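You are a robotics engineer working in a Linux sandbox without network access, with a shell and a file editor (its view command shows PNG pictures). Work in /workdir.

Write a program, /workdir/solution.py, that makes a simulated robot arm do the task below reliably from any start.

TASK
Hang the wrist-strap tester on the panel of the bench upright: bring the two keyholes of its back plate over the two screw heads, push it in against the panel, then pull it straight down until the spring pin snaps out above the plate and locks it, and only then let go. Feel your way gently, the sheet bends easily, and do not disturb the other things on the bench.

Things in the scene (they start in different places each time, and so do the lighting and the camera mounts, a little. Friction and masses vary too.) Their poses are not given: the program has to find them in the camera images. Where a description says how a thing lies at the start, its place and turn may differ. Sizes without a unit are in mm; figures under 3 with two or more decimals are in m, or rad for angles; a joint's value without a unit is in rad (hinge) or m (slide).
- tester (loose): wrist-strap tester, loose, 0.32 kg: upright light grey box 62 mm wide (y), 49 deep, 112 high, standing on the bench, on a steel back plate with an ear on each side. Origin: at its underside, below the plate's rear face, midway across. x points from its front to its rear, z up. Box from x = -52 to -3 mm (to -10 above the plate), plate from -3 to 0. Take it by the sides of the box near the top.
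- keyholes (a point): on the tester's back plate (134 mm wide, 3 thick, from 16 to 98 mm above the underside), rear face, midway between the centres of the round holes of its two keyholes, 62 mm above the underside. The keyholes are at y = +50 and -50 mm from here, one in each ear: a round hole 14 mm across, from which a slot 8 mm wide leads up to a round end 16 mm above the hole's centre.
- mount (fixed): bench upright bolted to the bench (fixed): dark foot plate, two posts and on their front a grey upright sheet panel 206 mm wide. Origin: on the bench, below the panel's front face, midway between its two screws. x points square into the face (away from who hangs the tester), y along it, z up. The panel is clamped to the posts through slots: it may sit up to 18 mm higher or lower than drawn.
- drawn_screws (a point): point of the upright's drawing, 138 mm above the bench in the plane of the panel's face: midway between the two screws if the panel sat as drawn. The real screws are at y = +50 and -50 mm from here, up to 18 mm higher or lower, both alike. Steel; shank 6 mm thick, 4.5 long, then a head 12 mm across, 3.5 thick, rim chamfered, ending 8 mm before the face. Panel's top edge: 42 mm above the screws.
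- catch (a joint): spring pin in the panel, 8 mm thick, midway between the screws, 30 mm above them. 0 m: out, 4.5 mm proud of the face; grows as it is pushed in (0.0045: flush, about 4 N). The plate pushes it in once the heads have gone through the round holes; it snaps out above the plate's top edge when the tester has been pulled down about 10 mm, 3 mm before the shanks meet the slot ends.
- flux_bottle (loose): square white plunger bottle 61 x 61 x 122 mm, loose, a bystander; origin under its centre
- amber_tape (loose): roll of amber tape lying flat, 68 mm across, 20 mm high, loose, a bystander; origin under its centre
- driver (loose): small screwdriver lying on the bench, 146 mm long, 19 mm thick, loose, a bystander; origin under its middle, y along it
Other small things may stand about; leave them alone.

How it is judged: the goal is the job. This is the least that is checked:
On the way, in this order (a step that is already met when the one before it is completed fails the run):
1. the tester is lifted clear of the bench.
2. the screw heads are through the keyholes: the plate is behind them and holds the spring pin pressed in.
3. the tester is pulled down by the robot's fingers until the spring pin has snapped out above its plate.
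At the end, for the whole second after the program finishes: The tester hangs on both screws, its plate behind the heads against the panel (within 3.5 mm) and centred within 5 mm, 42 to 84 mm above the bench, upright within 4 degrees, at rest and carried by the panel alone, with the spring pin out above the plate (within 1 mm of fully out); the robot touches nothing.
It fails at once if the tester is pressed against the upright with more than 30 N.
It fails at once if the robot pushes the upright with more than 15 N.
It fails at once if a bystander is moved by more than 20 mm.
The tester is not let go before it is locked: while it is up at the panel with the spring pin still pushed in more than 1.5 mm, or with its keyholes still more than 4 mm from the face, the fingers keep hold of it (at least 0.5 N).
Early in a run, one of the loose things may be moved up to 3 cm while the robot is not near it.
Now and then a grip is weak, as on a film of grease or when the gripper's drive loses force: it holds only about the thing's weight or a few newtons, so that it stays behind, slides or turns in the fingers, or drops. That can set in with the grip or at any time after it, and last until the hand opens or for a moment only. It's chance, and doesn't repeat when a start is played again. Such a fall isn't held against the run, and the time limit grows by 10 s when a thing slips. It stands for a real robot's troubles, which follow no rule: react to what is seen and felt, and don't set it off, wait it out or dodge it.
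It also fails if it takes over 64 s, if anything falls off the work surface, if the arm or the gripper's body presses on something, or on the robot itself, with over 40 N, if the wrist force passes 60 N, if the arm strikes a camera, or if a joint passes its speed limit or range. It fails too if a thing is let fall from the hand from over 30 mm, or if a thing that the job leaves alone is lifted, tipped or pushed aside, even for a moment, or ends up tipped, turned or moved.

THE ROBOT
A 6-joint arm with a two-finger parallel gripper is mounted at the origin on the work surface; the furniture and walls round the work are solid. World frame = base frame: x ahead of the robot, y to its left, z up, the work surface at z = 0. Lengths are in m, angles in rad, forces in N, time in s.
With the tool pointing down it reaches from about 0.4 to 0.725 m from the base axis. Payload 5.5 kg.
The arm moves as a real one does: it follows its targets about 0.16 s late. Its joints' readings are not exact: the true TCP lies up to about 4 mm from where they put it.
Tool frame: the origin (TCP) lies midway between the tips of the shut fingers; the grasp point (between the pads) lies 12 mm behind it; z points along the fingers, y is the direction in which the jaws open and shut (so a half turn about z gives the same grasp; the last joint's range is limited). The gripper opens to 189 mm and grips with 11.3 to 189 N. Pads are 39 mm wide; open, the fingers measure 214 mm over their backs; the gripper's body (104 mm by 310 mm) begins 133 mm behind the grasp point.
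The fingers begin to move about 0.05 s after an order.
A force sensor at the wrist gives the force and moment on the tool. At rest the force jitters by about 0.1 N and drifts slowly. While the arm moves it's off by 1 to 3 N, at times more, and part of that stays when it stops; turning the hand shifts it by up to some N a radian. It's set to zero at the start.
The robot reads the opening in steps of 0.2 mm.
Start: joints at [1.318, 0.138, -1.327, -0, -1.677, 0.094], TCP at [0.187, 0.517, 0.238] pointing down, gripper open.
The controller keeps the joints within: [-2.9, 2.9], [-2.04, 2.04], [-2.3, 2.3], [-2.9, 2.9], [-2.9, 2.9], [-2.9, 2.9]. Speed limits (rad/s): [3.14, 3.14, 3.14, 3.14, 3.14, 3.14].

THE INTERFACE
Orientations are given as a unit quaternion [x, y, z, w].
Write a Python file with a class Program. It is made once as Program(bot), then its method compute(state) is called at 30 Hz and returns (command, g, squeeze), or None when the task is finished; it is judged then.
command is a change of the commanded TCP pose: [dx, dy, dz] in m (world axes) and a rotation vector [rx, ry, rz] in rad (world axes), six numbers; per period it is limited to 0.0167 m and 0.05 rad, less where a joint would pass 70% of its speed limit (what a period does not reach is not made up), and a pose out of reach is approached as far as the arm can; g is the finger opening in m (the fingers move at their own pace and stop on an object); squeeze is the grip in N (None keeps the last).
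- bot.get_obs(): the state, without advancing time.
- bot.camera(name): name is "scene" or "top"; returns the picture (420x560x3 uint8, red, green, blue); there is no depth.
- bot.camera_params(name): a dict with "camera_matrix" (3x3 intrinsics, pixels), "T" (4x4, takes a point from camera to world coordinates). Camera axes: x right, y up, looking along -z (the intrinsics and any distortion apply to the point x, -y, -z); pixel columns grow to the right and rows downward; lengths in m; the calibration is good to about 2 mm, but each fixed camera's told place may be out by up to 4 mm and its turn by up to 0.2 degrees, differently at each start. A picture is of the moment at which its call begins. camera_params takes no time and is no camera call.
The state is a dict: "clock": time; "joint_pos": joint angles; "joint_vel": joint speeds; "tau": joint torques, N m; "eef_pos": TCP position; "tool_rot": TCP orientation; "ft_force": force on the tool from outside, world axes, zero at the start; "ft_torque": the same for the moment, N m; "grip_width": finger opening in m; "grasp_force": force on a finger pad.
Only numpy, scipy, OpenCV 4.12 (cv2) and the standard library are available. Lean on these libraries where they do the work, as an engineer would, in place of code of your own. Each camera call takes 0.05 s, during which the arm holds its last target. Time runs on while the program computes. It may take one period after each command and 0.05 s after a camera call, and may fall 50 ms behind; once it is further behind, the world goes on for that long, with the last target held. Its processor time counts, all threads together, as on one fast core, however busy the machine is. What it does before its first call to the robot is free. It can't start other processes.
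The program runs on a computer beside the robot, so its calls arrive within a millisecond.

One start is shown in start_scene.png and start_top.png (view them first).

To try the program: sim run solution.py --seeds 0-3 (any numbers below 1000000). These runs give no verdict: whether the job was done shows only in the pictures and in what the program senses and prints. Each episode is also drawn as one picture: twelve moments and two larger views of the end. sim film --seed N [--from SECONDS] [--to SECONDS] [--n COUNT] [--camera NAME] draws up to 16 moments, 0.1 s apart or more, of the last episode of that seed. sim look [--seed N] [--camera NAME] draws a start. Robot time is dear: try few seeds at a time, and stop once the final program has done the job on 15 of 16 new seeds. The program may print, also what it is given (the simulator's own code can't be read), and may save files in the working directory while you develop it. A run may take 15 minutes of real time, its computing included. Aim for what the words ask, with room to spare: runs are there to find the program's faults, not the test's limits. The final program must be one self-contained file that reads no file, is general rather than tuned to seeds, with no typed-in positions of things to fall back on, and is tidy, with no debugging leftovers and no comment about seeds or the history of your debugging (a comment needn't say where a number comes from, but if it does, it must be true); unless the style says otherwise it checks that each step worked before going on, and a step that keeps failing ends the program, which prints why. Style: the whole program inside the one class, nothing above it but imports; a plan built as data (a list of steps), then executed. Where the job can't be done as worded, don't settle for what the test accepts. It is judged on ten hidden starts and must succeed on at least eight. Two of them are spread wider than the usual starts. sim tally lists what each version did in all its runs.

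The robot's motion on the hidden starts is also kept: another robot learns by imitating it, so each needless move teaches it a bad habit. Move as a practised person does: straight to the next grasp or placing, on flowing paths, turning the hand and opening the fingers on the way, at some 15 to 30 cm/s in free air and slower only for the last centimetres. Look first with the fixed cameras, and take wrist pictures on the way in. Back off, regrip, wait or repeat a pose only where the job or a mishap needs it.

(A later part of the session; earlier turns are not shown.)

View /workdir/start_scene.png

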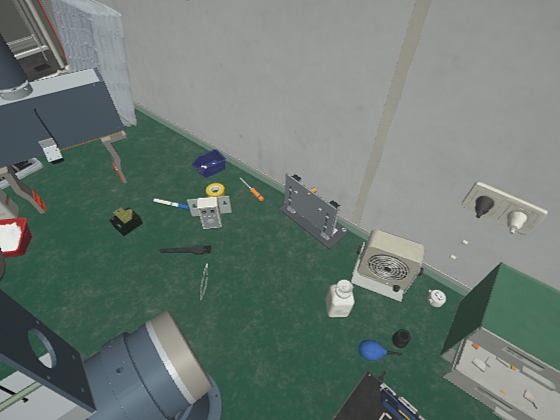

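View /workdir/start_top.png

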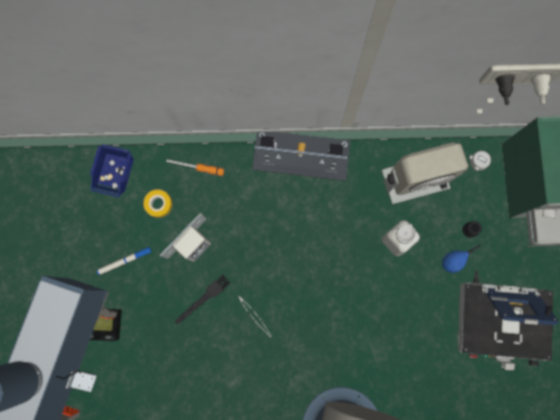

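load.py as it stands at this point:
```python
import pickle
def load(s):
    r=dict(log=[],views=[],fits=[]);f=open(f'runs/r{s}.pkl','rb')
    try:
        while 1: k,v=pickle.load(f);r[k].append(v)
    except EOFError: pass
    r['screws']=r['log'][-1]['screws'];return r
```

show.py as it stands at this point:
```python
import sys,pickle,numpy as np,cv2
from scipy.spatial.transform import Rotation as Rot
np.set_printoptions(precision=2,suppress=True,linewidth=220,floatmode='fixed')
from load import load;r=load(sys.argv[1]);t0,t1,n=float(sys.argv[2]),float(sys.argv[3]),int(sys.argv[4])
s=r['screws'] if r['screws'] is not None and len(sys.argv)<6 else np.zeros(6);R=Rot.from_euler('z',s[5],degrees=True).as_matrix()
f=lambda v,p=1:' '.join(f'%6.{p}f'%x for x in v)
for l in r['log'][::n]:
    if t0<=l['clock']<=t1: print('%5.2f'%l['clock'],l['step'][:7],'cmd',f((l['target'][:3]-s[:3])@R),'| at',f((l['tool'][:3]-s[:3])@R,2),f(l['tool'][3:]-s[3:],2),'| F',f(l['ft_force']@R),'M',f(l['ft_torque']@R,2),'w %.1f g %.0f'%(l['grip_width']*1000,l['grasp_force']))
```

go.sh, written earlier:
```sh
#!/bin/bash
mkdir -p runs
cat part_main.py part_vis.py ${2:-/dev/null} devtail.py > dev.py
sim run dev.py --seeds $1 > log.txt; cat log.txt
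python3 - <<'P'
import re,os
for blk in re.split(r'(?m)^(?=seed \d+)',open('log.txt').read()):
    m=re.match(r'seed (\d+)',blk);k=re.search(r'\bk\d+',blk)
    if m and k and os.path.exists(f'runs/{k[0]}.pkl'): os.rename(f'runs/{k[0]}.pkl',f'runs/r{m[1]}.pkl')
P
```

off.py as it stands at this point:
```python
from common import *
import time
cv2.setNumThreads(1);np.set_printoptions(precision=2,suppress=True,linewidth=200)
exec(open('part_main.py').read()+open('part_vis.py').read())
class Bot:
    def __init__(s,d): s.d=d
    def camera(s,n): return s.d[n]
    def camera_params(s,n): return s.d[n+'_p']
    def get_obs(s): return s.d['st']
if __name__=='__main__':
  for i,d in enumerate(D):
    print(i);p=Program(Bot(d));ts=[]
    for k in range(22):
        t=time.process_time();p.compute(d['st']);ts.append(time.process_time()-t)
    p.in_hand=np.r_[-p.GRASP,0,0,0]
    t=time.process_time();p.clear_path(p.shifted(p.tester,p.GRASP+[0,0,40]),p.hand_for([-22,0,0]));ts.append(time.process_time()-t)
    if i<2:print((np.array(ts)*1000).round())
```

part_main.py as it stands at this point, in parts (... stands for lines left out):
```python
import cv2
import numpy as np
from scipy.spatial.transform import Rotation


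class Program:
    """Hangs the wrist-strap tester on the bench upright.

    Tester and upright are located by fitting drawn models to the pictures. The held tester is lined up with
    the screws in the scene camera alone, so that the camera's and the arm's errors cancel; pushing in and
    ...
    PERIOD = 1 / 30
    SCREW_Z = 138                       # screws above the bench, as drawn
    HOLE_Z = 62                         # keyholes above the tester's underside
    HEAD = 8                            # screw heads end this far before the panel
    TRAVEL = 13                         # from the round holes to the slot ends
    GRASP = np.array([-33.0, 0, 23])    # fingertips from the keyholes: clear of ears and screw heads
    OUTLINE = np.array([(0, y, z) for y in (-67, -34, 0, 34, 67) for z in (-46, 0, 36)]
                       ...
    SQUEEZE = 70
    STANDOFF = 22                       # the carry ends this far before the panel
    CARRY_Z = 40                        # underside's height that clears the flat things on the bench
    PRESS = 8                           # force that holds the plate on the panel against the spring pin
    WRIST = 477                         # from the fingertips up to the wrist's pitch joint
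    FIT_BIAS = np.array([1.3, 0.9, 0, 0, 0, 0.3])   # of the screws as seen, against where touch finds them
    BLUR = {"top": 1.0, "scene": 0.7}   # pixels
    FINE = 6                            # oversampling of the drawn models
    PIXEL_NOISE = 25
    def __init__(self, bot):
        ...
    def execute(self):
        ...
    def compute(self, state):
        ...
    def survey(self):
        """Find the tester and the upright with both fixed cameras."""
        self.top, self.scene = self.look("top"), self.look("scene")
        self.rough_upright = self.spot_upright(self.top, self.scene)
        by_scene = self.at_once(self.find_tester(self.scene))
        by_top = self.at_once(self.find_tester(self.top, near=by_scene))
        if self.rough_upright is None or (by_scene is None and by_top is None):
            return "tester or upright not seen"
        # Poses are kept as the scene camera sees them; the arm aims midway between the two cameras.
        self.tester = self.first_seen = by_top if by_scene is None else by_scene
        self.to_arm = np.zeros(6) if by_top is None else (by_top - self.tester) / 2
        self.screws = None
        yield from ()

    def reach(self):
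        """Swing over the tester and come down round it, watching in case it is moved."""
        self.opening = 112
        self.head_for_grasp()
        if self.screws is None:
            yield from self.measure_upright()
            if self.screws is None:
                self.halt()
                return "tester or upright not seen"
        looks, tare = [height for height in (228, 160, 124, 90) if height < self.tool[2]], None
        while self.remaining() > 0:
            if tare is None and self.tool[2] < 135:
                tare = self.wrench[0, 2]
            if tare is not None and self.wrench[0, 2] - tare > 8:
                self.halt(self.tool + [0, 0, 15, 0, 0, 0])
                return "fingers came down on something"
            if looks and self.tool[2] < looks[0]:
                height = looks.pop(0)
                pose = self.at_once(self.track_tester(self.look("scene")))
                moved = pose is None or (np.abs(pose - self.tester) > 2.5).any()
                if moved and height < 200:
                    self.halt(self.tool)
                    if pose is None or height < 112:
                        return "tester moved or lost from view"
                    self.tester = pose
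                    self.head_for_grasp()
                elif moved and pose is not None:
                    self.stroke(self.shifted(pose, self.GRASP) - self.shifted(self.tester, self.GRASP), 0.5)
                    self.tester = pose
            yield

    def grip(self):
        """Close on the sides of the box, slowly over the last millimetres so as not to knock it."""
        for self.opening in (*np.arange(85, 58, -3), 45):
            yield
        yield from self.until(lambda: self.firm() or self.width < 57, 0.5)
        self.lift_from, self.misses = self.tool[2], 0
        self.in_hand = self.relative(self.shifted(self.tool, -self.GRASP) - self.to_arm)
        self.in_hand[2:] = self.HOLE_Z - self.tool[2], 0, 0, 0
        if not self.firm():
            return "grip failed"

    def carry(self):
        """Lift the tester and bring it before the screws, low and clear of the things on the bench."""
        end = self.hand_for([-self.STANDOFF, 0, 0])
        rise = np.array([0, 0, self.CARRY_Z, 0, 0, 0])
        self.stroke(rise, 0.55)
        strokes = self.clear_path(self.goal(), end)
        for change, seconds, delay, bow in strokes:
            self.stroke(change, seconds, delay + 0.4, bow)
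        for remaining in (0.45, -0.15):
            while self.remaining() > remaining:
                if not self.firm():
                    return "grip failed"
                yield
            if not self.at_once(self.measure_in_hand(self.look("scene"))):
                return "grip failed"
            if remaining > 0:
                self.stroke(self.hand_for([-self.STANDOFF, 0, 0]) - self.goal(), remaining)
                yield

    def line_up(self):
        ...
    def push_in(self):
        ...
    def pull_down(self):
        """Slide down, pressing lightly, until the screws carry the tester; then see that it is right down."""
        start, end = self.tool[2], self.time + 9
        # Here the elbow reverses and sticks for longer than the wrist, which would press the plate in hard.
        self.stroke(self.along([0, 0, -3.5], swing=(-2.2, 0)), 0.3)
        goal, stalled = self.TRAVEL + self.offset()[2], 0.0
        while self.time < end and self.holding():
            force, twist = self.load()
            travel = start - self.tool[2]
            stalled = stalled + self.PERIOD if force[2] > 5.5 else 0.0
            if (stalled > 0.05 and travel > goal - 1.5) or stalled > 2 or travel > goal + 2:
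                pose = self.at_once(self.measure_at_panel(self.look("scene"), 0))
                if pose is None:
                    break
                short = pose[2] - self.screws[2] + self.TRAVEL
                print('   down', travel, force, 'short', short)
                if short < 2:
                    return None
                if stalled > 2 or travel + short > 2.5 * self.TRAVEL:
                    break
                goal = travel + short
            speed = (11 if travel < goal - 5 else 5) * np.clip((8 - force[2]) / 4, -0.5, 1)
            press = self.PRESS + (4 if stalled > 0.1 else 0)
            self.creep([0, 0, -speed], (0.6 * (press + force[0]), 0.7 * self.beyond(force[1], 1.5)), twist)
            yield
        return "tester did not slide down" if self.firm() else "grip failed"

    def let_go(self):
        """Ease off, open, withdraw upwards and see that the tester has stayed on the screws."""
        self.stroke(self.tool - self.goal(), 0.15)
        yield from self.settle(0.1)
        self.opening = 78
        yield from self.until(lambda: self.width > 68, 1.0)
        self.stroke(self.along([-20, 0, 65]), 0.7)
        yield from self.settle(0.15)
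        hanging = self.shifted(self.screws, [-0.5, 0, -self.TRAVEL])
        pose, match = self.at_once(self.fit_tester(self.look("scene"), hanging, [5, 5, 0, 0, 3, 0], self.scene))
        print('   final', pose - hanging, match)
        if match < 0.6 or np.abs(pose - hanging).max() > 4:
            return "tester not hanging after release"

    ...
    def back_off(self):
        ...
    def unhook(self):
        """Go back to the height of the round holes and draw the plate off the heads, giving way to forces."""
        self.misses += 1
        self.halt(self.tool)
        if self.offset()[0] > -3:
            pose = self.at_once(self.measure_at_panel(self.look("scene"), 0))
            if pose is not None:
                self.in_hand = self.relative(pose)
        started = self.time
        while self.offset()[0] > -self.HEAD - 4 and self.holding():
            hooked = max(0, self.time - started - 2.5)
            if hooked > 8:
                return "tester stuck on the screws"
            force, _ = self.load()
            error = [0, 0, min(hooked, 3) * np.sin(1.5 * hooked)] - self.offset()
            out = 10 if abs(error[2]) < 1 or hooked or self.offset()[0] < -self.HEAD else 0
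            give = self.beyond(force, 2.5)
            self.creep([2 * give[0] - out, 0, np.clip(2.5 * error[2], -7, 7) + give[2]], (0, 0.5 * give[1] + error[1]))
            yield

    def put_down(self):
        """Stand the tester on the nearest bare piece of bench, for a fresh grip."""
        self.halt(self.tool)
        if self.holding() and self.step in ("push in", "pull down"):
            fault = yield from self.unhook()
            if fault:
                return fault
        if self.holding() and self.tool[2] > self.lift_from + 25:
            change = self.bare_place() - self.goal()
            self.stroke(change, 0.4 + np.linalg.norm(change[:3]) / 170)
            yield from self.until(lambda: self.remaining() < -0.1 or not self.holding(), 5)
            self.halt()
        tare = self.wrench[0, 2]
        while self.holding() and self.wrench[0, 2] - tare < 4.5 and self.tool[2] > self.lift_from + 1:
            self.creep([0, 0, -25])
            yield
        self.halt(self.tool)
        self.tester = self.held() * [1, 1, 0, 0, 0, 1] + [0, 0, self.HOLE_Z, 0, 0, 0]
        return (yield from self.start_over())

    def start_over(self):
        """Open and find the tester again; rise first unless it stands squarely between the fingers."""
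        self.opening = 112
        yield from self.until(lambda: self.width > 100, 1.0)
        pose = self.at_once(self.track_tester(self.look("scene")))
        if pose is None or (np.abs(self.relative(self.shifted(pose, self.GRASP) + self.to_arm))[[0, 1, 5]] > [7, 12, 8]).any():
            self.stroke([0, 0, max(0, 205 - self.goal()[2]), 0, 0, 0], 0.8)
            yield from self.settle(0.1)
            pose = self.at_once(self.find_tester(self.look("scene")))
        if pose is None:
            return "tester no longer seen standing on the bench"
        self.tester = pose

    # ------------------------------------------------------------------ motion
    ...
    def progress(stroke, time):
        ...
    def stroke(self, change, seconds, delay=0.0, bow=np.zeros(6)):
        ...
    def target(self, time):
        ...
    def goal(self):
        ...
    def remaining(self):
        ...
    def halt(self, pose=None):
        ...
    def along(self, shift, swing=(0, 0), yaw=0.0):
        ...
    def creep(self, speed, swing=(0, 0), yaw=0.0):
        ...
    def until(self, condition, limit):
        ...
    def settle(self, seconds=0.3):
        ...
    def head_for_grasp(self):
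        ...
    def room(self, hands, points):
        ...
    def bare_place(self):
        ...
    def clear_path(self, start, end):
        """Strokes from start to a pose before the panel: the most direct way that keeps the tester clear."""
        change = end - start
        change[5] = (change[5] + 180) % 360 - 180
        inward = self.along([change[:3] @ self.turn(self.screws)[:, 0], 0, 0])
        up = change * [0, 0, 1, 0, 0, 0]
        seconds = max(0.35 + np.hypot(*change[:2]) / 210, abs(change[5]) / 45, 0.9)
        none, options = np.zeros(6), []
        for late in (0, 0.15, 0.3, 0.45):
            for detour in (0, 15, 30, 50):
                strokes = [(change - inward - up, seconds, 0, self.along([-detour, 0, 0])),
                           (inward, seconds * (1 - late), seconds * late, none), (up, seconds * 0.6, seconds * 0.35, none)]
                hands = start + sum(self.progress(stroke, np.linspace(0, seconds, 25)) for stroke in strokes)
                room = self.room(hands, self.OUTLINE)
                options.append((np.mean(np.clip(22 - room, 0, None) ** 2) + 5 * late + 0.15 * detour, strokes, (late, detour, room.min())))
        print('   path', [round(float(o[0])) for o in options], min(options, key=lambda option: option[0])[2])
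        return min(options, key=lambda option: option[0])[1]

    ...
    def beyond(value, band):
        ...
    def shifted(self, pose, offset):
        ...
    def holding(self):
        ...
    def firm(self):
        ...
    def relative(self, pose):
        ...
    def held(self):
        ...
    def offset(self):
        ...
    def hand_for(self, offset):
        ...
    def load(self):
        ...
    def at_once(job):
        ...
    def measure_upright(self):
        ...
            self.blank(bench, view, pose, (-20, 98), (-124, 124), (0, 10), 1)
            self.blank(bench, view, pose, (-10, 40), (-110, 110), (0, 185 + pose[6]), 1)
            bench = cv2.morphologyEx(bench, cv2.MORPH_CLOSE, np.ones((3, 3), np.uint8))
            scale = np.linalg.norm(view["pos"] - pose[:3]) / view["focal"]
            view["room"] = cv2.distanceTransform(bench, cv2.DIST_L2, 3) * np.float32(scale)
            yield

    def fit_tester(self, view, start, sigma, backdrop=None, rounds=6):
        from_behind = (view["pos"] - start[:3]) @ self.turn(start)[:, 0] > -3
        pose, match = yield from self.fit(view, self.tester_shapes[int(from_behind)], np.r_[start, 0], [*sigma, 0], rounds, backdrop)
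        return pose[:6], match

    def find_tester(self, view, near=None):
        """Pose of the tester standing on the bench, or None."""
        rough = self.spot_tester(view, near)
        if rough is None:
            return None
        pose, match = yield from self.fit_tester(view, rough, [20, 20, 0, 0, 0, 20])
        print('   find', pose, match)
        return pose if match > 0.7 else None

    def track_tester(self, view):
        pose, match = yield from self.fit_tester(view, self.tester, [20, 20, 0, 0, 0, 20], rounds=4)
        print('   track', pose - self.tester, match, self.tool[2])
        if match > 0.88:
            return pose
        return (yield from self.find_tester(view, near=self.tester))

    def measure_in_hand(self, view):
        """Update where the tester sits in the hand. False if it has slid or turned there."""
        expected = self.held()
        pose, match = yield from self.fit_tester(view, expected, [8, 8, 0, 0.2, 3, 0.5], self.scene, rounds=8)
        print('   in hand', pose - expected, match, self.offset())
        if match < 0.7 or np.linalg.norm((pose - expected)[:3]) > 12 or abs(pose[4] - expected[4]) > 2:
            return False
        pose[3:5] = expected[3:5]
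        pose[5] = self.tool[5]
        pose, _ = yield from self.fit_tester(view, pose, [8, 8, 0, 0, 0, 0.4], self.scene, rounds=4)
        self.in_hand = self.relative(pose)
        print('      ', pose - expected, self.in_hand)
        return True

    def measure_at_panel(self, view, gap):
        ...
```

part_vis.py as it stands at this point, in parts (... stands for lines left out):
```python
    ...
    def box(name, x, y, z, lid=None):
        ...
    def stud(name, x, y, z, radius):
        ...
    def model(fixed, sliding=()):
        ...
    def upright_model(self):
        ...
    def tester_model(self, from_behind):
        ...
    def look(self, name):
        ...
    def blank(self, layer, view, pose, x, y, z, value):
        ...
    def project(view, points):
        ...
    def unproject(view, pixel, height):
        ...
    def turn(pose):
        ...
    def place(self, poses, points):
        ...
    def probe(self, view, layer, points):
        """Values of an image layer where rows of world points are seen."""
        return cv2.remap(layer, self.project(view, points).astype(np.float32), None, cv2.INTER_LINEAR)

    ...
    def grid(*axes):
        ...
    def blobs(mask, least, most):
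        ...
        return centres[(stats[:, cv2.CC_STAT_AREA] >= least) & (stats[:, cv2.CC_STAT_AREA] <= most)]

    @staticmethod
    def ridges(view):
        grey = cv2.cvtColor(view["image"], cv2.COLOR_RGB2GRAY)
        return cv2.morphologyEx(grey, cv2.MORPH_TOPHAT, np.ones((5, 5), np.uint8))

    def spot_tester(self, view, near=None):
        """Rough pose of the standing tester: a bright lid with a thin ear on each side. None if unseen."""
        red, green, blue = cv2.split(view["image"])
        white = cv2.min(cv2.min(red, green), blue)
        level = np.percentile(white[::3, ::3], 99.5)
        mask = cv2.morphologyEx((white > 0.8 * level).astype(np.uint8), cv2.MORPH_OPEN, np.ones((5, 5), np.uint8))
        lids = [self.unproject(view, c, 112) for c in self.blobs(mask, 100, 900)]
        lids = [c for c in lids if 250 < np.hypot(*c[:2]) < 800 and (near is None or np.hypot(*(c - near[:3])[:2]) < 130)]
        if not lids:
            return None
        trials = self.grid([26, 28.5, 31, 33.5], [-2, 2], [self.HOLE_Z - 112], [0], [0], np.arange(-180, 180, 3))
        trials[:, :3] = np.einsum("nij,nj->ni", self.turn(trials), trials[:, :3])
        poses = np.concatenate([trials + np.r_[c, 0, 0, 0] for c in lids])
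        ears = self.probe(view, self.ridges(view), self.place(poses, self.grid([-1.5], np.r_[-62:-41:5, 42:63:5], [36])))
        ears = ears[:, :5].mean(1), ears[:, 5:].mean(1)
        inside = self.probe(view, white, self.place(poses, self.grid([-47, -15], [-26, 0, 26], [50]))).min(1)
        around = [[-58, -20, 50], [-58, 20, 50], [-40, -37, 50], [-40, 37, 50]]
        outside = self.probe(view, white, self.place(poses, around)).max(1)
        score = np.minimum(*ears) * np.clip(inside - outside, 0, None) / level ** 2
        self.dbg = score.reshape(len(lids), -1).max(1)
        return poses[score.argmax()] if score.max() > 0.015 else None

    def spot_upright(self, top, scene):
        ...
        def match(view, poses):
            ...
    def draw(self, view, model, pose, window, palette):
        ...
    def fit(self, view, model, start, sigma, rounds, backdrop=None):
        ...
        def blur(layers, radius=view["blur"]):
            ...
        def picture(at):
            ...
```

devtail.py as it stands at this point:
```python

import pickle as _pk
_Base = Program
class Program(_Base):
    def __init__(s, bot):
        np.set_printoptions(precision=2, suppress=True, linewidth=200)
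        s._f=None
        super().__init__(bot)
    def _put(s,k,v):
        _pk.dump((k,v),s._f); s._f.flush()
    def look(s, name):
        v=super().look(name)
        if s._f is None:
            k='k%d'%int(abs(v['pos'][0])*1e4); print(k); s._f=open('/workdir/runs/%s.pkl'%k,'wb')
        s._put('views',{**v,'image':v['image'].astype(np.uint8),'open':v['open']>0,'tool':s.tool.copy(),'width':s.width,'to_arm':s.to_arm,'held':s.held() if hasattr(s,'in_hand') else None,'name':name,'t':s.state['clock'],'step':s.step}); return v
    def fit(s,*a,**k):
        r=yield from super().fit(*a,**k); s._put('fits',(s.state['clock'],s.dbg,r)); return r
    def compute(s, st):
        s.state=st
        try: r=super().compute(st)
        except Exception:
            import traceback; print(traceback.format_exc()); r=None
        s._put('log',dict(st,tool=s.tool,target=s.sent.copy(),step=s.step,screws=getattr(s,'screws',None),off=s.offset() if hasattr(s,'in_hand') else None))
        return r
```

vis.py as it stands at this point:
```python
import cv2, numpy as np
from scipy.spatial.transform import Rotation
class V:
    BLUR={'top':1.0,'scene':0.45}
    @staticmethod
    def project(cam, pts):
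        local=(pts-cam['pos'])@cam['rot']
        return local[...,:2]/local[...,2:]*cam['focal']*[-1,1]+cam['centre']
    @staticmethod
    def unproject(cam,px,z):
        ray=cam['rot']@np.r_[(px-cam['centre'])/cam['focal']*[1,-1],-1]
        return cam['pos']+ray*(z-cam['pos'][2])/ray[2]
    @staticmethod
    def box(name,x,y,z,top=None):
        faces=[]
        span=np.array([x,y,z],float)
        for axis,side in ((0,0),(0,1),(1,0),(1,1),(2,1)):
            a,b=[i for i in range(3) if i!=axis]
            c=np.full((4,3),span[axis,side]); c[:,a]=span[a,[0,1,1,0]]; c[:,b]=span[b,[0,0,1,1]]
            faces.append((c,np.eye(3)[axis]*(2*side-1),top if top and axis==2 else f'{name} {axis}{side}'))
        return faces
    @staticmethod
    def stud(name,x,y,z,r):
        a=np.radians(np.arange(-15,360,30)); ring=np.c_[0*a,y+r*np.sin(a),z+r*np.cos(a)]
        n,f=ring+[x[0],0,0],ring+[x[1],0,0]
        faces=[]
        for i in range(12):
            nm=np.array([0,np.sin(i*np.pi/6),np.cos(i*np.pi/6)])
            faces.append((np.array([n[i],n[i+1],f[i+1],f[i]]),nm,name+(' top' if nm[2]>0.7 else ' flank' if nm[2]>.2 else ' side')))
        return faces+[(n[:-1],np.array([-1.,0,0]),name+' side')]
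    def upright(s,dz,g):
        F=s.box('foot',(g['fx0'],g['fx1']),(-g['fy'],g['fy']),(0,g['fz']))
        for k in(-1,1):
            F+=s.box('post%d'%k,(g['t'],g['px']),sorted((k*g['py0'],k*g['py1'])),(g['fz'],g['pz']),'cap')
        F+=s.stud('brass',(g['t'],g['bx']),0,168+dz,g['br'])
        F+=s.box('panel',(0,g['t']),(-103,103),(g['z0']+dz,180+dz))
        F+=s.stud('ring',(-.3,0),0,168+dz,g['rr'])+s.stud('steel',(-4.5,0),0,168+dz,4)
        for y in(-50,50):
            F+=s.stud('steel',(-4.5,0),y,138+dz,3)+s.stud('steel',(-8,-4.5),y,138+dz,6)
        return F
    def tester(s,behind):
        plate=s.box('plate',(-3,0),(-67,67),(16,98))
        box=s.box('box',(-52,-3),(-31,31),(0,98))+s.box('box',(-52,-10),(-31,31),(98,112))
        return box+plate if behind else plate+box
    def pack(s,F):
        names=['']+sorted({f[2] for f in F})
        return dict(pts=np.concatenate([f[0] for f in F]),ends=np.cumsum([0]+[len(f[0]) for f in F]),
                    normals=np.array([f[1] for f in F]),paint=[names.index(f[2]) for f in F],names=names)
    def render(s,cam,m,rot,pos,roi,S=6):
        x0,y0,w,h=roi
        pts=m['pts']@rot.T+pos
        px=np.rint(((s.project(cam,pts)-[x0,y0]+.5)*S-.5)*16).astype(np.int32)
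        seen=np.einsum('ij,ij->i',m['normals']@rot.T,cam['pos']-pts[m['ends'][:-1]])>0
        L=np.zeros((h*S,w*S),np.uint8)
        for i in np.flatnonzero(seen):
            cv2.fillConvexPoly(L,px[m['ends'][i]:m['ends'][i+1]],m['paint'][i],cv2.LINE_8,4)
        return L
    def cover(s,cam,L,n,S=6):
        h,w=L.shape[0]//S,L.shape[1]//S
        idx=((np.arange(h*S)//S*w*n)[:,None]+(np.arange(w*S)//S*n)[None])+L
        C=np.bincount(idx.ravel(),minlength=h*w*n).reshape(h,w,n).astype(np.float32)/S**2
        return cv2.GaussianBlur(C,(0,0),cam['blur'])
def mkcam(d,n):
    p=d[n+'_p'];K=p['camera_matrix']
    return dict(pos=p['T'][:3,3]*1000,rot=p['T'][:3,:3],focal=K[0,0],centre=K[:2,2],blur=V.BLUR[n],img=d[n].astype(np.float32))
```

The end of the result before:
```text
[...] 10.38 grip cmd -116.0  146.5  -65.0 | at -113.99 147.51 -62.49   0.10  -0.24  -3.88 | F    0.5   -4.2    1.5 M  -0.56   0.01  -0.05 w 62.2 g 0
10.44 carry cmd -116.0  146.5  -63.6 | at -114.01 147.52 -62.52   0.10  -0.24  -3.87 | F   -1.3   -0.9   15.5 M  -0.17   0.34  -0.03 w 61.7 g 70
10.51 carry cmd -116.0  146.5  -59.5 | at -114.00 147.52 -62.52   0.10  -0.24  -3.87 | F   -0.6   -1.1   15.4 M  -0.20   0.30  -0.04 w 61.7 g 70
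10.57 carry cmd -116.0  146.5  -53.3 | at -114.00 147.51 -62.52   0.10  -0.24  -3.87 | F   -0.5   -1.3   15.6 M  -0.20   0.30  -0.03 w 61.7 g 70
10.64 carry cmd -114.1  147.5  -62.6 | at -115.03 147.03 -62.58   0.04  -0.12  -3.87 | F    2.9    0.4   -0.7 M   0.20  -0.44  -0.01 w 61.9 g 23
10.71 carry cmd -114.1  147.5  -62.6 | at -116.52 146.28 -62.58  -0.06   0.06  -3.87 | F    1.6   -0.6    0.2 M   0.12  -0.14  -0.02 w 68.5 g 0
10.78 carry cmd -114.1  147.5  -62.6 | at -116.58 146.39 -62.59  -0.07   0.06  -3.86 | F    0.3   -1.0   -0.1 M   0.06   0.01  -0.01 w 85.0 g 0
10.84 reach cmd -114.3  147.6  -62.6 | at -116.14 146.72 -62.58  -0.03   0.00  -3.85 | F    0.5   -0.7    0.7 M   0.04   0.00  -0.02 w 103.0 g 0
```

```bash
cd /workdir; python3 - <<'E'
import re
s=open('part_main.py').read()
s=re.sub(r"(?m)^ *print\('   .*\n","",s)
def sub(a,b):
    global s
    assert a in s,a; s=s.replace(a,b)
sub(''', strokes, (late, detour, room.min())))''',''', strokes))''')
sub('''        self.to_arm = np.zeros(6) if by_top is None else (by_top - self.tester) / 2
''','''        if by_top is not None and np.abs(by_top - self.tester).max() < 16:
            self.to_arm = (by_top - self.tester) / 2
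''')
sub('''        self.halt(self.tool)
        if self.holding() and self.step in''','''        self.halt(self.tool if self.tool[2] < self.lift_from + 15 else None)
        if self.holding() and self.step in''')
sub('''            change = self.bare_place() - self.goal()
            self.stroke(change, 0.4 + np.linalg.norm(change[:3]) / 170)
            yield from self.until(lambda: self.remaining() < -0.1 or not self.holding(), 5)
''','''            change = self.bare_place() - self.goal()
            self.stroke(change, 0.05 + max(np.sqrt(np.linalg.norm(change[:3])) / 10, abs(change[5]) / 50))
            yield from self.until(lambda: self.remaining() < 0 or not self.holding(), 5)
''')
sub("self.creep([0, 0, -25])","self.creep([0, 0, -32])")
sub('''        if pose is None:
            return "tester no longer seen standing on the bench"
''','''        if pose is None:
            return "tester no longer seen standing on the bench"
        x, y, _ = (pose - self.screws)[:3] @ self.turn(self.screws)
        if x > -self.HEAD and abs(y) < 150:
            return "tester lies against the upright, out of reach"
''')
sub('''        self.in_hand = self.relative(self.shifted(self.tool, -self.GRASP) - self.to_arm)
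''','''        self.in_hand = self.relative(self.shifted(self.tool, -self.GRASP) - self.to_arm)
''')
open('part_main.py','w').write(s)
s=open('part_vis.py').read()
s=re.sub(r"(?m)^ *self.dbg = .*\n","",s)
sub('''        mask = cv2.morphologyEx((white > 0.8 * level).astype(np.uint8), cv2.MORPH_OPEN, np.ones((5, 5), np.uint8))
        lids = [self.unproject(view, c, 112) for c in self.blobs(mask, 100, 900)]
        lids = [c for c in lids if 250 < np.hypot(*c[:2]) < 800 and (near is None or np.hypot(*(c - near[:3])[:2]) < 130)]
''','''        patches, lids = cv2.morphologyEx(white, cv2.MORPH_OPEN, np.ones((5, 5), np.uint8)), []
        for share in (0.8, 0.68, 0.92):
            for pixel in self.blobs(patches > share * level, 100, 900):
                lid = self.unproject(view, pixel, 112)
                wanted = 250 < np.hypot(*lid[:2]) < 800 and (near is None or np.hypot(*(lid - near[:3])[:2]) < 130)
                if wanted and all(np.linalg.norm(lid - other) > 5 for other in lids):
                    lids.append(lid)
''')
open('part_vis.py','w').write(s)
s=open('devtail.py').read()
s=s.replace("(s.state['clock'],s.dbg,r)","(s.state['clock'],None,r)")
open('devtail.py','w').write(s)
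E
mkdir -p looks2; for s in $(seq 100 147); do f=$(sim look --seed $s --camera scene | sed 's/picture: //'); mv $f looks2/$s.png; done
cat > off2.py <<'E'
from off import *
d0=D[0];mean={n:dict(d0[n+'_p']) for n in('top','scene')}
# camera pose of a look picture is unknown: recover it from fixed bench features against start 0
orb=cv2.SIFT_create()
def campose(n,im):
    g=lambda i:cv2.cvtColor(i,cv2.COLOR_RGB2GRAY)
    k0,e0=orb.detectAndCompute(cv2.equalizeHist(g(d0[n])),None);k1,e1=orb.detectAndCompute(cv2.equalizeHist(g(im)),None)
    m=[a for a,b in cv2.BFMatcher().knnMatch(e0,e1,2) if a.distance<.7*b.distance]
    P=back(d0[n+'_p'],np.array([k0[a.queryIdx].pt for a in m]),0);uv=np.array([k1[a.trainIdx].pt for a in m]);ok=P[:,0]<.7
    def T(x):
        t=d0[n+'_p']['T'].copy();t[:3,3]+=x[:3];t[:3,:3]=Rot.from_rotvec(x[3:]).as_matrix()@t[:3,:3];return dict(d0[n+'_p'],T=t)
    return T(least_squares(lambda x:np.r_[(proj(T(x),P[ok])-uv[ok]).ravel(),x*30],np.zeros(6),loss='soft_l1',f_scale=.3).x)
class Q(Program):
    def fit(s,*a,**k):
        r=yield from super().fit(*a,**k);s.m.append(r[1]);return r
for s in range(100,148):
    d=dict(st=d0['st'],top=cv2.imread(f'looks/{s}.png')[...,::-1].copy(),scene=cv2.imread(f'looks2/{s}.png')[...,::-1].copy())
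    for n in('top','scene'): d[n+'_p']=campose(n,d[n])
    p=Q(Bot(d));p.m=[];t=time.process_time();p.compute(d['st']);t=time.process_time()-t
    for k in range(20): p.compute(d['st'])
    try:
        p.in_hand=np.r_[-p.GRASP,0,0,0];a=p.shifted(p.tester,p.GRASP+[0,0,40]);st=p.clear_path(a,p.hand_for([-22,0,0]))
        room=p.room(a+sum(p.progress(x,np.linspace(0,st[0][1],40)) for x in st),p.OUTLINE).min()
        print(s,'T',p.tester[[0,1,5]].round(),'U',p.screws[[0,1,2,5]].round(),(p.to_arm*2)[:2].round(),np.array(p.m),'%.2f'%t,'late %.2f bow %.0f room %.0f'%(st[1][2]/st[0][1],np.linalg.norm(st[0][3]),room))
    except Exception as e: print(s,'FAIL',e,p.m)
E
OPENBLAS_NUM_THREADS=1 python3 off2.py
```

```text
100 T [478. 330.  10.] U [561.  34. 144.   8.] [ 3. -1.] [0.99 1.   0.89 0.69] 0.20 late 0.00 bow 0 room 19
101 T [451.   2.  40.] U [541. 114. 134.  -1.] [4. 0.] [0.99 0.98 0.74 0.74] 0.20 late 0.00 bow 0 room 22
102 T [447. 193. -23.] U [589. 124. 126.   7.] [4. 0.] [0.99 0.99 0.81 0.78] 0.26 late 0.00 bow 0 room 22
103 T [ 460. -151.   20.] U [590.  54. 122.  -2.] [4. 1.] [0.99 0.98 0.76 0.74] 0.25 late 0.30 bow 0 room 22
104 T [462. 225. -17.] U [578.  44. 130.   6.] [4. 0.] [0.99 0.99 0.89 0.78] 0.22 late 0.00 bow 0 room 22
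105 T [487. 294.  12.] U [523. 131. 140.  -8.] [ 3. -1.] [0.99 0.99 0.75 0.79] 0.17 late 0.00 bow 0 room 22
106 T [ 460. -143.    5.] U [541. 140. 127.  11.] [4. 1.] [0.99 0.96 0.89 0.86] 0.27 late 0.00 bow 0 room 22
107 T [441. 192.  -0.] U [607.  40. 153. -12.] [4. 0.] [0.99 0.99 0.64 0.8 ] 0.22 late 0.00 bow 0 room 22
108 T [356. 429.  34.] U [566.  66. 142.  -3.] [ 3. -1.] [0.99 1.   0.82 0.84] 0.22 late 0.00 bow 0 room 22
109 T [460. 287.  28.] U [567.  95. 133.  -0.] [ 3. -0.] [0.99 1.   0.7  0.69] 0.21 late 0.00 bow 0 room 22
110 T [463. -99.  24.] U [545.  63. 149. -11.] [4. 1.] [0.99 0.93 0.64 0.8 ] 0.27 late 0.30 bow 0 room 21
111 T [442. 185.   2.] U [511. 101. 137. -11.] [4. 0.] [0.97 0.99 0.79 0.77] 0.25 late 0.00 bow 0 room 22
112 T [424. 333.  -6.] U [576.  96. 131.  11.] [ 4. -0.] [0.99 0.99 0.83 0.73] 0.20 late 0.00 bow 0 room 22
113 T [503. 283.  11.] U [590.  55. 127.  -6.] [ 3. -0.] [0.99 0.99 0.77 0.77] 0.21 late 0.00 bow 0 room 22
114 T [ 432. -164.   25.] U [561. 111. 150.   1.] [4. 1.] [0.99 0.97 0.74 0.78] 0.24 late 0.00 bow 0 room 22
115 T [ 491. -224.   11.] U [586. 132. 135.  -2.] [0. 0.] [0.97 0.79 0.83] 0.23 late 0.30 bow 15 room 19
116 T [425. 280.  48.] U [477.  77. 145.  11.] [ 4. -1.] [0.99 0.99 0.86 0.49] 0.20 late 0.00 bow 50 room 5
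117 T [446. 142.   1.] U [565.  95. 123. -13.] [4. 0.] [0.97 0.98 0.68 0.79] 0.20 late 0.00 bow 0 room 22
118 T [ 503. -203.    9.] U [579.  99. 151.   4.] [0. 0.] [0.97 0.77 0.83] 0.20 late 0.30 bow 15 room 21
119 T [356. 415.  24.] U [617.  27. 123.  -8.] [ 4. -2.] [0.99 0.99 0.7  0.73] 0.19 late 0.00 bow 0 room 22
120 T [489. 276.  17.] U [597.  13. 126.  -4.] [ 3. -1.] [0.99 0.99 0.75 0.63] 0.21 late 0.00 bow 0 room 22
121 T [439. 322.   6.] U [517.  76. 130.  11.] [ 4. -1.] [0.99 0.99 0.86 0.64] 0.18 late 0.00 bow 0 room 22
122 T [467. 218. -12.] U [591.  13. 141.   3.] [4. 0.] [0.99 0.99 0.81 0.7 ] 0.22 late 0.00 bow 0 room 22
123 T [ 491. -175.    1.] U [613.  81. 126.   8.] [0. 0.] [0.91 0.86 0.81] 0.19 late 0.45 bow 0 room 22
124 T [476.   5.  28.] U [577. 168. 129.  12.] [4. 0.] [0.99 0.98 0.82 0.82] 0.17 late 0.00 bow 0 room 22
125 T [433. 268.  -2.] U [489.  52. 124.  -8.] [ 5. -0.] [0.99 0.99 0.71 0.53] 0.19 late 0.00 bow 0 room 22
126 T [494. 260.  36.] U [562.  42. 155. -11.] [ 4. -0.] [0.99 1.   0.72 0.79] 0.25 late 0.00 bow 0 room 22
127 T [ 459. -109.    4.] U [593. 117. 150.  -7.] [4. 1.] [1.   0.98 0.64 0.78] 0.25 late 0.00 bow 0 room 22
128 T [508. 357.  31.] U [605. 127. 139.   3.] [ 4. -1.] [0.99 0.99 0.75 0.84] 0.20 late 0.15 bow 15 room 10
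129 T [449. -35.  53.] U [489. 135. 142. -12.] [4. 0.] [0.97 0.99 0.69 0.68] 0.20 late 0.00 bow 50 room 22
130 T [ 478. -198.   -7.] U [551. 112. 135.   4.] [5. 1.] [0.99 0.98 0.73 0.73] 0.24 late 0.15 bow 0 room 19
131 T [420. 376.   6.] U [598. 141. 121.   5.] [ 4. -1.] [0.99 0.99 0.76 0.83] 0.21 late 0.00 bow 0 room 22
132 T [ 438. -142.   22.] U [570.  50. 141.  -8.] [5. 0.] [0.99 0.97 0.79 0.83] 0.23 late 0.00 bow 0 room 20
133 T [508. 255.   3.] U [599. 175. 146.  -8.] [ 4. -0.] [0.98 0.99 0.66 0.78] 0.16 late 0.00 bow 0 room 22
134 T [ 455. -110.   39.] U [531.  52. 123. -12.] [ 4. -0.] [0.97 0.98 0.66 0.69] 0.17 late 0.00 bow 15 room 19
135 T [403. 250.  48.] U [524. 113. 131. -10.] [ 4. -0.] [0.99 0.99 0.69 0.8 ] 0.20 late 0.00 bow 0 room 22
136 T [432. 309.  12.] U [585.  91. 154. -10.] [ 4. -1.] [0.99 1.   0.8  0.84] 0.25 late 0.00 bow 0 room 22
137 T [443. 388.  37.] U [487.  72. 153.   7.] [ 3. -2.] [0.99 0.99 0.77 0.5 ] 0.22 late 0.00 bow 30 room 22
138 T [462. 387.  36.] U [568. 130. 154.  -8.] [ 4. -1.] [0.98 1.   0.63 0.81] 0.22 late 0.00 bow 0 room 22
139 T [507. 180. -10.] U [585.  89. 147. -10.] [4. 0.] [0.99 0.99 0.7  0.8 ] 0.22 late 0.00 bow 0 room 22
140 T [432. 227.  -6.] U [617.  22. 138. -12.] [4. 0.] [0.99 1.   0.68 0.84] 0.24 late 0.00 bow 0 room 22
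141 T [ 501. -226.    3.] U [581. 122. 154. -11.] [0. 0.] [0.95 0.63 0.73] 0.27 late 0.00 bow 30 room 18
142 T [ 406. -116.   41.] U [524. 173. 150.  -7.] [4. 0.] [0.98 0.98 0.66 0.63] 0.22 late 0.00 bow 0 room 21
143 T [424. 344.  35.] U [519. 102. 138.  -5.] [ 4. -1.] [0.99 1.   0.7  0.71] 0.23 late 0.00 bow 0 room 22
144 T [ 478. -182.    1.] U [543.  37. 137.  -9.] [5. 1.] [0.99 0.97 0.83 0.74] 0.23 late 0.00 bow 0 room 21
145 T [446. 348.  15.] U [587.  99. 145.  -6.] [ 3. -1.] [0.99 0.99 0.67 0.78] 0.23 late 0.00 bow 0 room 22
146 T [458. 200. -10.] U [580. 125. 130.   6.] [5. 0.] [0.99 0.99 0.84 0.82] 0.16 late 0.00 bow 0 room 22
147 T [436. -87.  31.] U [551. 174. 133. -13.] [4. 0.] [0.99 0.98 0.63 0.68] 0.25 late 0.30 bow 0 room 21
```

```bash
cd /workdir; python3 - <<'E'
import cv2,numpy as np
r=[]
for s in(115,118,123,141):
    a=cv2.imread(f'looks/{s}.png')[190:280,380:480];b=cv2.imread(f'looks2/{s}.png')[255:345,320:420]
    r.append(np.vstack([cv2.resize(x,None,fx=4,fy=4,interpolation=cv2.INTER_CUBIC) for x in(a,b)]))
cv2.imwrite('z.png',np.hstack(r))
E
./go.sh 115,116,123,129,108,141 devprobe.py | grep -v 'drawn\|printed\|  k'
```

View /workdir/z.png

```text
seed 115: ran (16.53 s, 0.13 s of it while the program computed)
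  peaks (forces smoothed over 0.04 s; joint_speed as a share of its limit): {'wrist_N': 13.27, 'joint_speed': 0.23}
       GT pushed None [0.1  0.16 0.16] [-8.26  0.5   1.23]
       GT slot end [  0.04   0.02 -13.2 ] yaw -0.027022289120877563 [-9.83 -0.2   7.84]
    The tester hangs locked after 15.2 s.
seed 116: ran (12.56 s, 0.12 s of it while the program computed)
  peaks (forces smoothed over 0.04 s; joint_speed as a share of its limit): {'wrist_N': 18.07, 'joint_speed': 0.2}
       GT pushed None [0.56 0.32 0.03] [-12.15   0.65   2.66]
       GT slot end [  0.54   0.21 -13.05] yaw 0.17333801496900847 [-9.91  0.2   9.19]
    The tester hangs locked after 11.2 s.
seed 123: ran (15.67 s, 0.07 s of it while the program computed)
  peaks (forces smoothed over 0.04 s; joint_speed as a share of its limit): {'wrist_N': 13.84, 'joint_speed': 0.21}
       GT pushed None [-0.01  0.23  0.21] [-8.19 -0.45  1.44]
       GT slot end [ -0.02   0.25 -13.15] yaw 0.10636671982445645 [-9.71  0.02  8.94]
    The tester hangs locked after 14.3 s.
seed 129: ran (14.01 s, 0.07 s of it while the program computed)
  peaks (forces smoothed over 0.04 s; joint_speed as a share of its limit): {'wrist_N': 19.2, 'joint_speed': 0.56}
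       GT pushed None [-0.15 -0.06  0.01] [-12.99   0.84   1.94]
       GT slot end [  0.2   -0.08 -13.46] yaw -0.42999142173759886 [-9.64  0.11  8.66]
    The tester hangs locked after 12.6 s.
seed 108: ran (13.8 s)
  peaks (forces smoothed over 0.04 s; joint_speed as a share of its limit): {'wrist_N': 14.31, 'joint_speed': 0.18}
       GT pushed None [0.33 0.1  0.25] [-7.82 -0.34  1.98]
       GT slot end [  0.46   0.86 -13.29] yaw 0.25846530819874847 [-9.74 -0.4   8.49]
    The tester hangs locked after 12.4 s.
seed 141: ran (15.23 s, 0.1 s of it while the program computed)
  peaks (forces smoothed over 0.04 s; joint_speed as a share of its limit): {'wrist_N': 14.55, 'joint_speed': 0.23}
       GT pushed None [-0.18 -0.25  0.18] [-8.94  1.08  0.96]
       GT slot end [  0.04  -0.37 -11.76] yaw -0.25798707382240593 [-10.08  -0.32   8.32]
    The tester hangs locked after 13.8 s.
6 run
```

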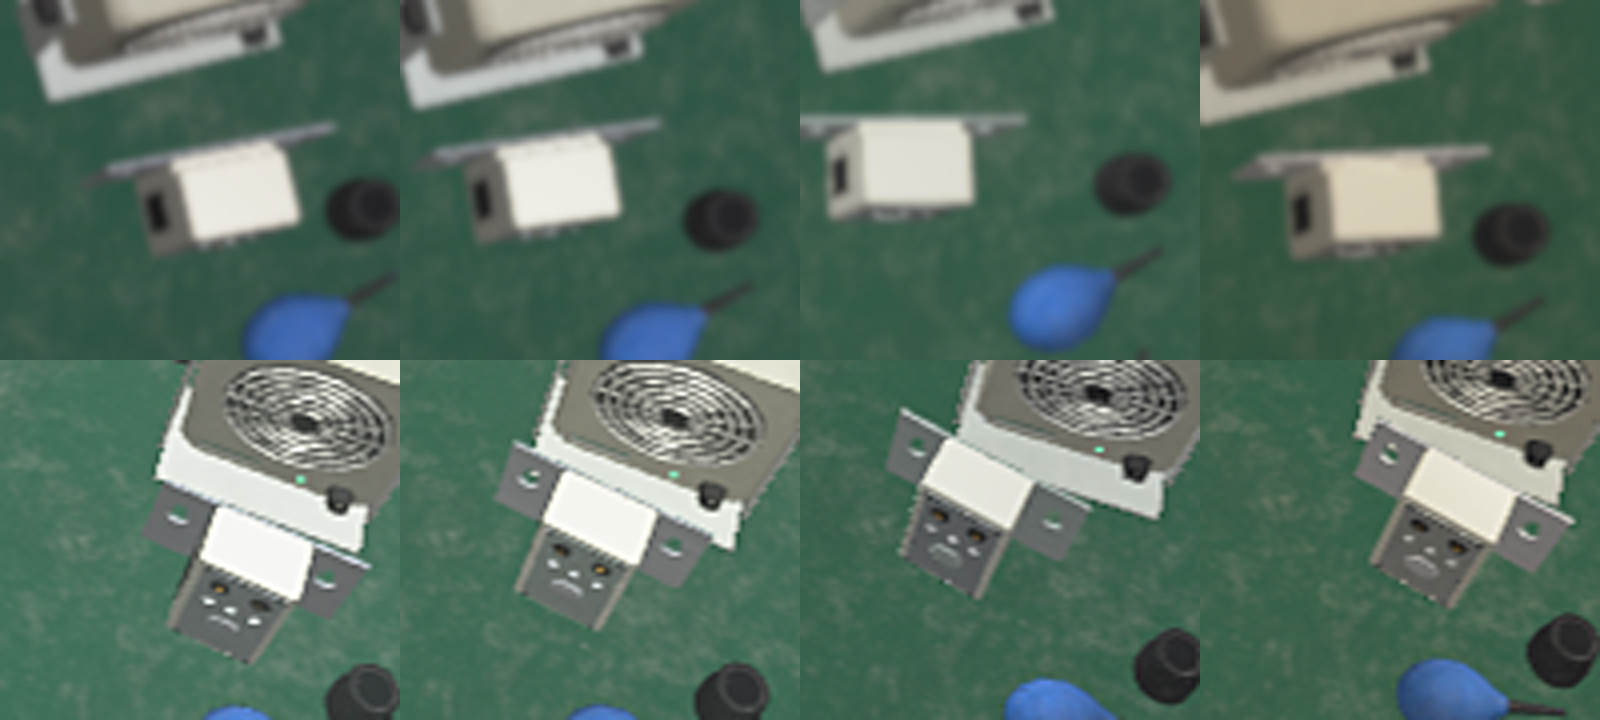

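```bash
cd /workdir; python3 - <<'E'
s=open('part_main.py').read()
def sub(a,b):
    global s
    assert a in s,a; s=s.replace(a,b)
def rep(a,b,new):
    global s
    i=s.index(a);j=s.index(b,i);s=s[:i]+new+s[j:]
sub("import numpy as np\n","import numpy as np\nfrom scipy.ndimage import map_coordinates\n")
sub('''        by_scene = self.at_once(self.find_tester(self.scene))
        by_top = self.at_once(self.find_tester(self.top, near=by_scene))
''','''        by_top = self.find_tester(self.top)
        by_scene = self.find_tester(self.scene, near=by_top)
''')
rep("    def fit_tester","    def measure_in_hand",'''    def fit_tester(self, view, start, sigma, backdrop=None, rounds=6):
        from_behind = (view["pos"] - start[:3]) @ self.turn(start)[:, 0] > -3
        job = self.fit(view, self.tester_shapes[int(from_behind)], np.r_[start, 0], [*sigma, 0], rounds, backdrop)
        pose, match = self.at_once(job)
        return pose[:6], match

    def find_tester(self, view, near=None):
        """Pose of the tester standing on the bench, or None: looked for at near, round about it, then anywhere."""
        guesses = [] if near is None else [lambda: near, lambda: self.spot_tester_near(view, near)]
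        for guess in [*guesses, lambda: self.spot_tester(view)]:
            rough = guess()
            if rough is not None:
                pose, match = self.fit_tester(view, rough, [20, 20, 0, 0, 0, 20])
                if match > 0.86 and np.abs(pose - rough).max() < 6:
                    return pose
        return None

''')
s=s.replace("yield from self.fit_tester","self.fit_tester")
sub('self.at_once(self.track_tester(self.look("scene")))','self.find_tester(self.look("scene"), self.tester)')
sub('self.at_once(self.find_tester(self.look("scene")))','self.find_tester(self.look("scene"), self.tester)')
sub('self.at_once(self.measure_in_hand(self.look("scene")))','self.measure_in_hand(self.look("scene"))')
import re
s=re.sub(r'self.at_once\(self.measure_at_panel\((.*)\)\)\n',r'self.measure_at_panel(\1)\n',s)
s=re.sub(r'self.at_once\(self.fit_tester\((.*)\)\)\n',r'self.fit_tester(\1)\n',s)
open('part_main.py','w').write(s)
s=open('part_vis.py').read()
sub("return cv2.remap(layer, self.project(view, points).astype(np.float32), None, cv2.INTER_LINEAR)","return map_coordinates(layer, np.moveaxis(self.project(view, points)[..., ::-1], -1, 0), order=1)")
sub("def spot_tester(self, view, near=None):","def spot_tester(self, view):")
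sub('''        red, green, blue = cv2.split(view["image"])
        white = cv2.min(cv2.min(red, green), blue)
        level = np.percentile(white[::3, ::3], 99.5)
''','''        white = self.whiteness(view)
''')
sub("patches > share * level","patches > share");sub(" / level ** 2"," / 220")
sub('''                wanted = 250 < np.hypot(*lid[:2]) < 800 and (near is None or np.hypot(*(lid - near[:3])[:2]) < 130)
                if wanted and all(''','''                if 250 < np.hypot(*lid[:2]) < 800 and all(''')
sub('''    def spot_tester(self''','''    @staticmethod
    def whiteness(view):
        """About 1 where the picture is at its whitest."""
        red, green, blue = cv2.split(view["image"])
        white = cv2.min(cv2.min(red, green), blue)
        return white / np.float32(np.percentile(white[::3, ::3], 99.5))

    @staticmethod
    def bare_bench(view):
        red, green, blue = cv2.split(view["image"])
        return ((green > 1.15 * red) & (green > 1.05 * blue)).astype(np.uint8)

    def spot_tester_near(self, view, near):
        """Rough pose close to a known one: a white lid above a darker front, and no bench showing through."""
        steps = np.arange(-39, 40, 3)
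        poses = near + self.grid(steps, steps, [0], [0], [0], [-12, -6, 0, 6, 12])
        lid, front = self.grid([-49, -32, -15], [-27, 0, 27], [50]), self.grid([-52], [-25, 25], [-52, -10, 40])
        points = self.place(poses, np.r_[lid, front, self.grid([-3], [-63, 63], [-40, 30])])
        white = self.probe(view, self.whiteness(view), points[:, :15])
        wrong = self.probe(view, self.bare_bench(view).astype(np.float32), points)
        wrong[:, :9] += np.clip(2 * (0.9 - white[:, :9]), 0, 1)
        wrong[:, 9:15] += np.clip(2 * (white[:, 9:] - 0.5), 0, 1)
        seen = self.probe(view, view["open"], points)
        return poses[(wrong * seen + 0.1 * (1 - seen)).sum(1).argmin()]

    def spot_tester(self''')
open('part_vis.py','w').write(s)
s=open('part_main.py').read()
sub('''            red, green, blue = cv2.split(view["image"])
            bench = ((green > 1.15 * red) & (green > 1.05 * blue)).astype(np.uint8)
''','''            bench = self.bare_bench(view)
''')
open('part_main.py','w').write(s)
E
OPENBLAS_NUM_THREADS=1 python3 off2.py | awk '{print}' | cut -c1-140 | grep -n 'FAIL\|\[0\. 0\.\]\|^11[58]\|^123\|^141\|^100'
cat > off3.py <<'E'
from off import *
from load import load
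rng=np.random.default_rng(0);p=Program(None);res={}
for s in (6,7,8,9,10,11,12,15,108,115,116,123,129,141):
    r=load(s);V=[v for v in r['views'] if v['step']=='reach' and v['name']=='scene'][:4]
    for v in V: v['image']=v['image'].astype(np.float32);v['open']=v['open'].astype(np.float32)
    g=[l for l in r['log'] if l['step']=='grip'][0]['tool']
    for v in V:
        true=p.find_tester(v,np.r_[p.shifted(g,-p.GRASP)[:2],62,0,0,g[5]])
        o=''
        for k in range(6):
            a=rng.uniform(0,6.3);t=time.process_time()
            q=None if true is None else p.find_tester(v,true+np.r_[rng.uniform(8,30)*np.array([np.cos(a),np.sin(a)]),0,0,0,rng.uniform(-8,8)])
            o+='-' if q is None else 'o' if np.abs(q-true).max()<1.5 else 'X'
        print(s,round(v['tool'][2]),o,'%.3f'%(time.process_time()-t),end=' | ')
    print()
E
OPENBLAS_NUM_THREADS=1 python3 off3.py; python3 show.py 129 8.8 11.7 3 | cut -c1-150
```

```text
1:100 T [478. 330.   9.] U [561.  34. 144.   8.] [ 3. -1.] [1.   0.99 0.89 0.69] 0.25 late 0.00 bow 0 room 19
16:115 T [ 486. -224.   11.] U [586. 132. 135.  -2.] [5. 0.] [0.97 0.98 0.79 0.83] 0.18 late 0.45 bow 0 room 16
19:118 T [ 498. -205.    9.] U [579.  99. 151.   4.] [5. 1.] [0.97 0.99 0.77 0.83] 0.23 late 0.45 bow 0 room 21
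24:123 T [ 487. -176.    1.] U [613.  81. 126.   8.] [4. 1.] [0.91 0.99 0.86 0.81] 0.18 late 0.30 bow 0 room 20
42:141 T [ 497. -227.    2.] U [581. 122. 154. -11.] [5. 1.] [0.95 0.99 0.63 0.73] 0.26 late 0.00 bow 30 room 22
6 225 ooooXo 0.090 | 6 155 oooooo 0.096 | 6 122 oooooo 0.118 | 
7 228 Xooooo 0.115 | 7 158 oooooo 0.117 | 7 124 oooooo 0.116 | 
8 228 oooooo 0.101 | 8 160 oooooo 0.086 | 8 123 oooooo 0.091 | 
9 227 oooooo 0.073 | 9 158 oooooX 0.031 | 9 123 oooooo 0.102 | 
10 227 oooooo 0.076 | 10 157 oooooo 0.093 | 10 123 oooooo 0.109 | 10 123 oooooo 0.097 | 
11 227 oooooo 0.096 | 11 157 oooooo 0.102 | 11 123 oooooo 0.100 | 
12 227 oooooo 0.113 | 12 156 oooooo 0.113 | 12 122 oooooo 0.111 | 12 90 ooXoo- 0.218 | 
15 227 oooooo 0.102 | 15 157 o-ooo- 0.136 | 15 123 -o--o- 0.135 | 15 89 ------ 0.148 | 
108 225 oooooo 0.099 | 108 155 oooooo 0.097 | 108 122 oooooo 0.097 | 108 90 oooooo 0.099 | 
115 228 ooXooo 0.128 | 115 155 oooooo 0.130 | 115 122 oooooo 0.140 | 115 89 oooooo 0.098 | 
116 226 oooooo 0.103 | 116 156 oooooo 0.101 | 116 122 oooooo 0.098 | 116 89 oooooo 0.097 | 
123 225 oooooo 0.111 | 123 160 oooooo 0.116 | 123 123 oooooo 0.117 | 123 90 oooooo 0.095 | 
129 228 oooooo 0.096 | 129 158 oooooo 0.093 | 129 123 oooooo 0.100 | 129 90 oooooo 0.111 | 
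141 225 oooooo 0.078 | 141 155 oooooo 0.113 | 141 123 oooooo 0.115 | 141 89 oooooo 0.136 | 
 8.88 push in cmd  -32.8    0.1   23.5 | at -33.94   0.25  23.87  -0.01  -0.02   0.14 | F   -3.8    0.7   -3.8 M   0.12   0.84   0.05 w 61.7 g 70
 8.97 push in cmd  -32.3    0.1   23.5 | at -33.41   0.23  23.87  -0.01  -0.01   0.14 | F   -4.4    0.7   -3.7 M   0.14   0.93   0.05 w 61.7 g 70
 9.07 push in cmd  -31.8    0.1   23.5 | at -32.91   0.21  23.87  -0.01  -0.01   0.14 | F   -4.6    0.8   -3.6 M   0.16   1.03   0.06 w 61.7 g 70
 9.18 push in cmd  -31.4    0.1   23.5 | at -32.44   0.20  23.88  -0.02  -0.01   0.14 | F   -4.9    1.0   -3.9 M   0.16   1.10   0.06 w 61.7 g 70
 9.28 push in cmd  -31.4    0.1   23.5 | at -32.22   0.15  23.75  -0.03   0.02   0.11 | F  -12.3    1.0   -2.2 M   0.17   3.53  -0.43 w 61.7 g 70
 9.38 pull do cmd  -31.9    0.1   23.1 | at -32.18   0.10  23.54  -0.04   0.04   0.10 | F  -14.2    1.2   -1.7 M   0.08   4.02  -0.56 w 61.7 g 70
 9.47 pull do cmd  -33.0    0.1   20.7 | at -32.19   0.10  23.54  -0.04   0.04   0.11 | F  -14.0    0.9   -2.0 M   0.07   4.01  -0.55 w 61.7 g 70
 9.57 pull do cmd  -34.3    0.1   17.9 | at -32.18   0.10  23.54  -0.04   0.04   0.09 | F  -13.4    0.9   -1.8 M   0.13   3.86  -0.51 w 61.7 g 70
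 9.68 pull do cmd  -35.0    0.1   16.4 | at -31.97   0.24  23.52  -0.02   0.01  -0.04 | F  -18.3   -2.1   -2.2 M  -0.91   5.41  -0.91 w 61.7 g 70
 9.78 pull do cmd  -35.7    0.1   15.3 | at -31.86   0.36  23.06  -0.01  -0.00  -0.13 | F  -21.0    0.1   -0.2 M  -0.22   6.12  -0.96 w 61.7 g 70
 9.88 pull do cmd  -36.3    0.1   14.2 | at -31.84   0.36  21.85  -0.01   0.00  -0.18 | F  -17.8    0.0   -1.0 M  -0.14   5.19  -0.76 w 61.7 g 70
 9.97 pull do cmd  -36.7    0.1   13.1 | at -31.82   0.35  20.74  -0.02   0.00  -0.23 | F  -15.0    0.3   -1.5 M  -0.10   4.33  -0.57 w 61.7 g 70
10.07 pull do cmd  -37.0    0.1   12.0 | at -31.81   0.34  19.72  -0.02   0.00  -0.26 | F  -12.8   -0.0   -1.9 M  -0.02   3.75  -0.27 w 61.7 g 70
10.18 pull do cmd  -37.1    0.1   10.9 | at -31.82   0.34  18.70  -0.02   0.01  -0.28 | F  -11.8    0.4   -2.0 M   0.00   3.38   0.11 w 61.7 g 70
10.28 pull do cmd  -37.2    0.1    9.8 | at -31.83   0.32  17.66  -0.02   0.01  -0.29 | F  -10.8    0.2   -2.3 M   0.03   3.12   0.30 w 61.7 g 70
10.38 pull do cmd  -37.3    0.1    8.7 | at -31.83   0.31  16.58  -0.02   0.01  -0.29 | F  -10.4    0.3   -2.3 M   0.03   2.94   0.31 w 61.7 g 70
10.47 pull do cmd  -37.4    0.1    7.8 | at -31.84   0.31  15.50  -0.03   0.01  -0.29 | F  -10.1    0.3   -2.5 M   0.03   2.83   0.30 w 61.7 g 70
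10.57 pull do cmd  -37.4    0.1    7.3 | at -31.84   0.30  14.40  -0.03   0.02  -0.29 | F   -8.9   -0.2   -5.9 M   0.07   2.50   0.29 w 61.7 g 70
10.68 pull do cmd  -37.4    0.1    6.8 | at -31.85   0.30  13.56  -0.03   0.02  -0.28 | F   -9.1    0.5   -4.3 M   0.06   2.53   0.14 w 61.7 g 70
10.78 pull do cmd  -37.4    0.1    6.3 | at -31.84   0.30  13.13  -0.03   0.02  -0.27 | F   -9.5    0.3   -2.2 M  -0.01   2.70  -0.17 w 61.7 g 70
10.88 pull do cmd  -37.4    0.1    5.8 | at -31.85   0.30  12.63  -0.03   0.02  -0.26 | F   -9.7    0.5   -2.2 M  -0.03   2.70  -0.26 w 61.7 g 70
10.97 pull do cmd  -37.4    0.1    5.3 | at -31.85   0.30  12.13  -0.03   0.02  -0.26 | F   -9.6    0.4   -2.3 M  -0.03   2.69  -0.26 w 61.7 g 70
11.07 pull do cmd  -37.4    0.1    4.8 | at -31.85   0.29  11.63  -0.03   0.02  -0.26 | F   -9.5    0.2   -2.3 M  -0.03   2.67  -0.26 w 61.7 g 70
11.18 pull do cmd  -37.5    0.1    4.3 | at -31.85   0.29  11.14  -0.03   0.02  -0.26 | F   -9.3    0.5   -2.4 M  -0.04   2.64  -0.26 w 61.7 g 70
11.28 pull do cmd  -37.5    0.1    3.8 | at -31.85   0.30  10.65  -0.03   0.02  -0.28 | F   -9.5    0.3   -2.7 M  -0.00   2.66   0.06 w 61.7 g 70
11.38 pull do cmd  -37.5    0.1    3.3 | at -31.85   0.30  10.21  -0.03   0.02  -0.29 | F  -10.0    0.3    1.2 M  -0.12   2.84   0.31 w 61.7 g 70
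11.53 let go cmd  -32.5    0.3    9.3 | at -31.84   0.29   9.95  -0.03   0.02  -0.29 | F  -11.8    0.2    8.5 M  -0.37   3.38   0.33 w 61.7 g 70
11.62 let go cmd  -31.8    0.3   10.1 | at -31.84   0.29   9.95  -0.03   0.02  -0.29 | F  -12.0    0.2    8.4 M  -0.39   3.41   0.33 w 61.7 g 70
```

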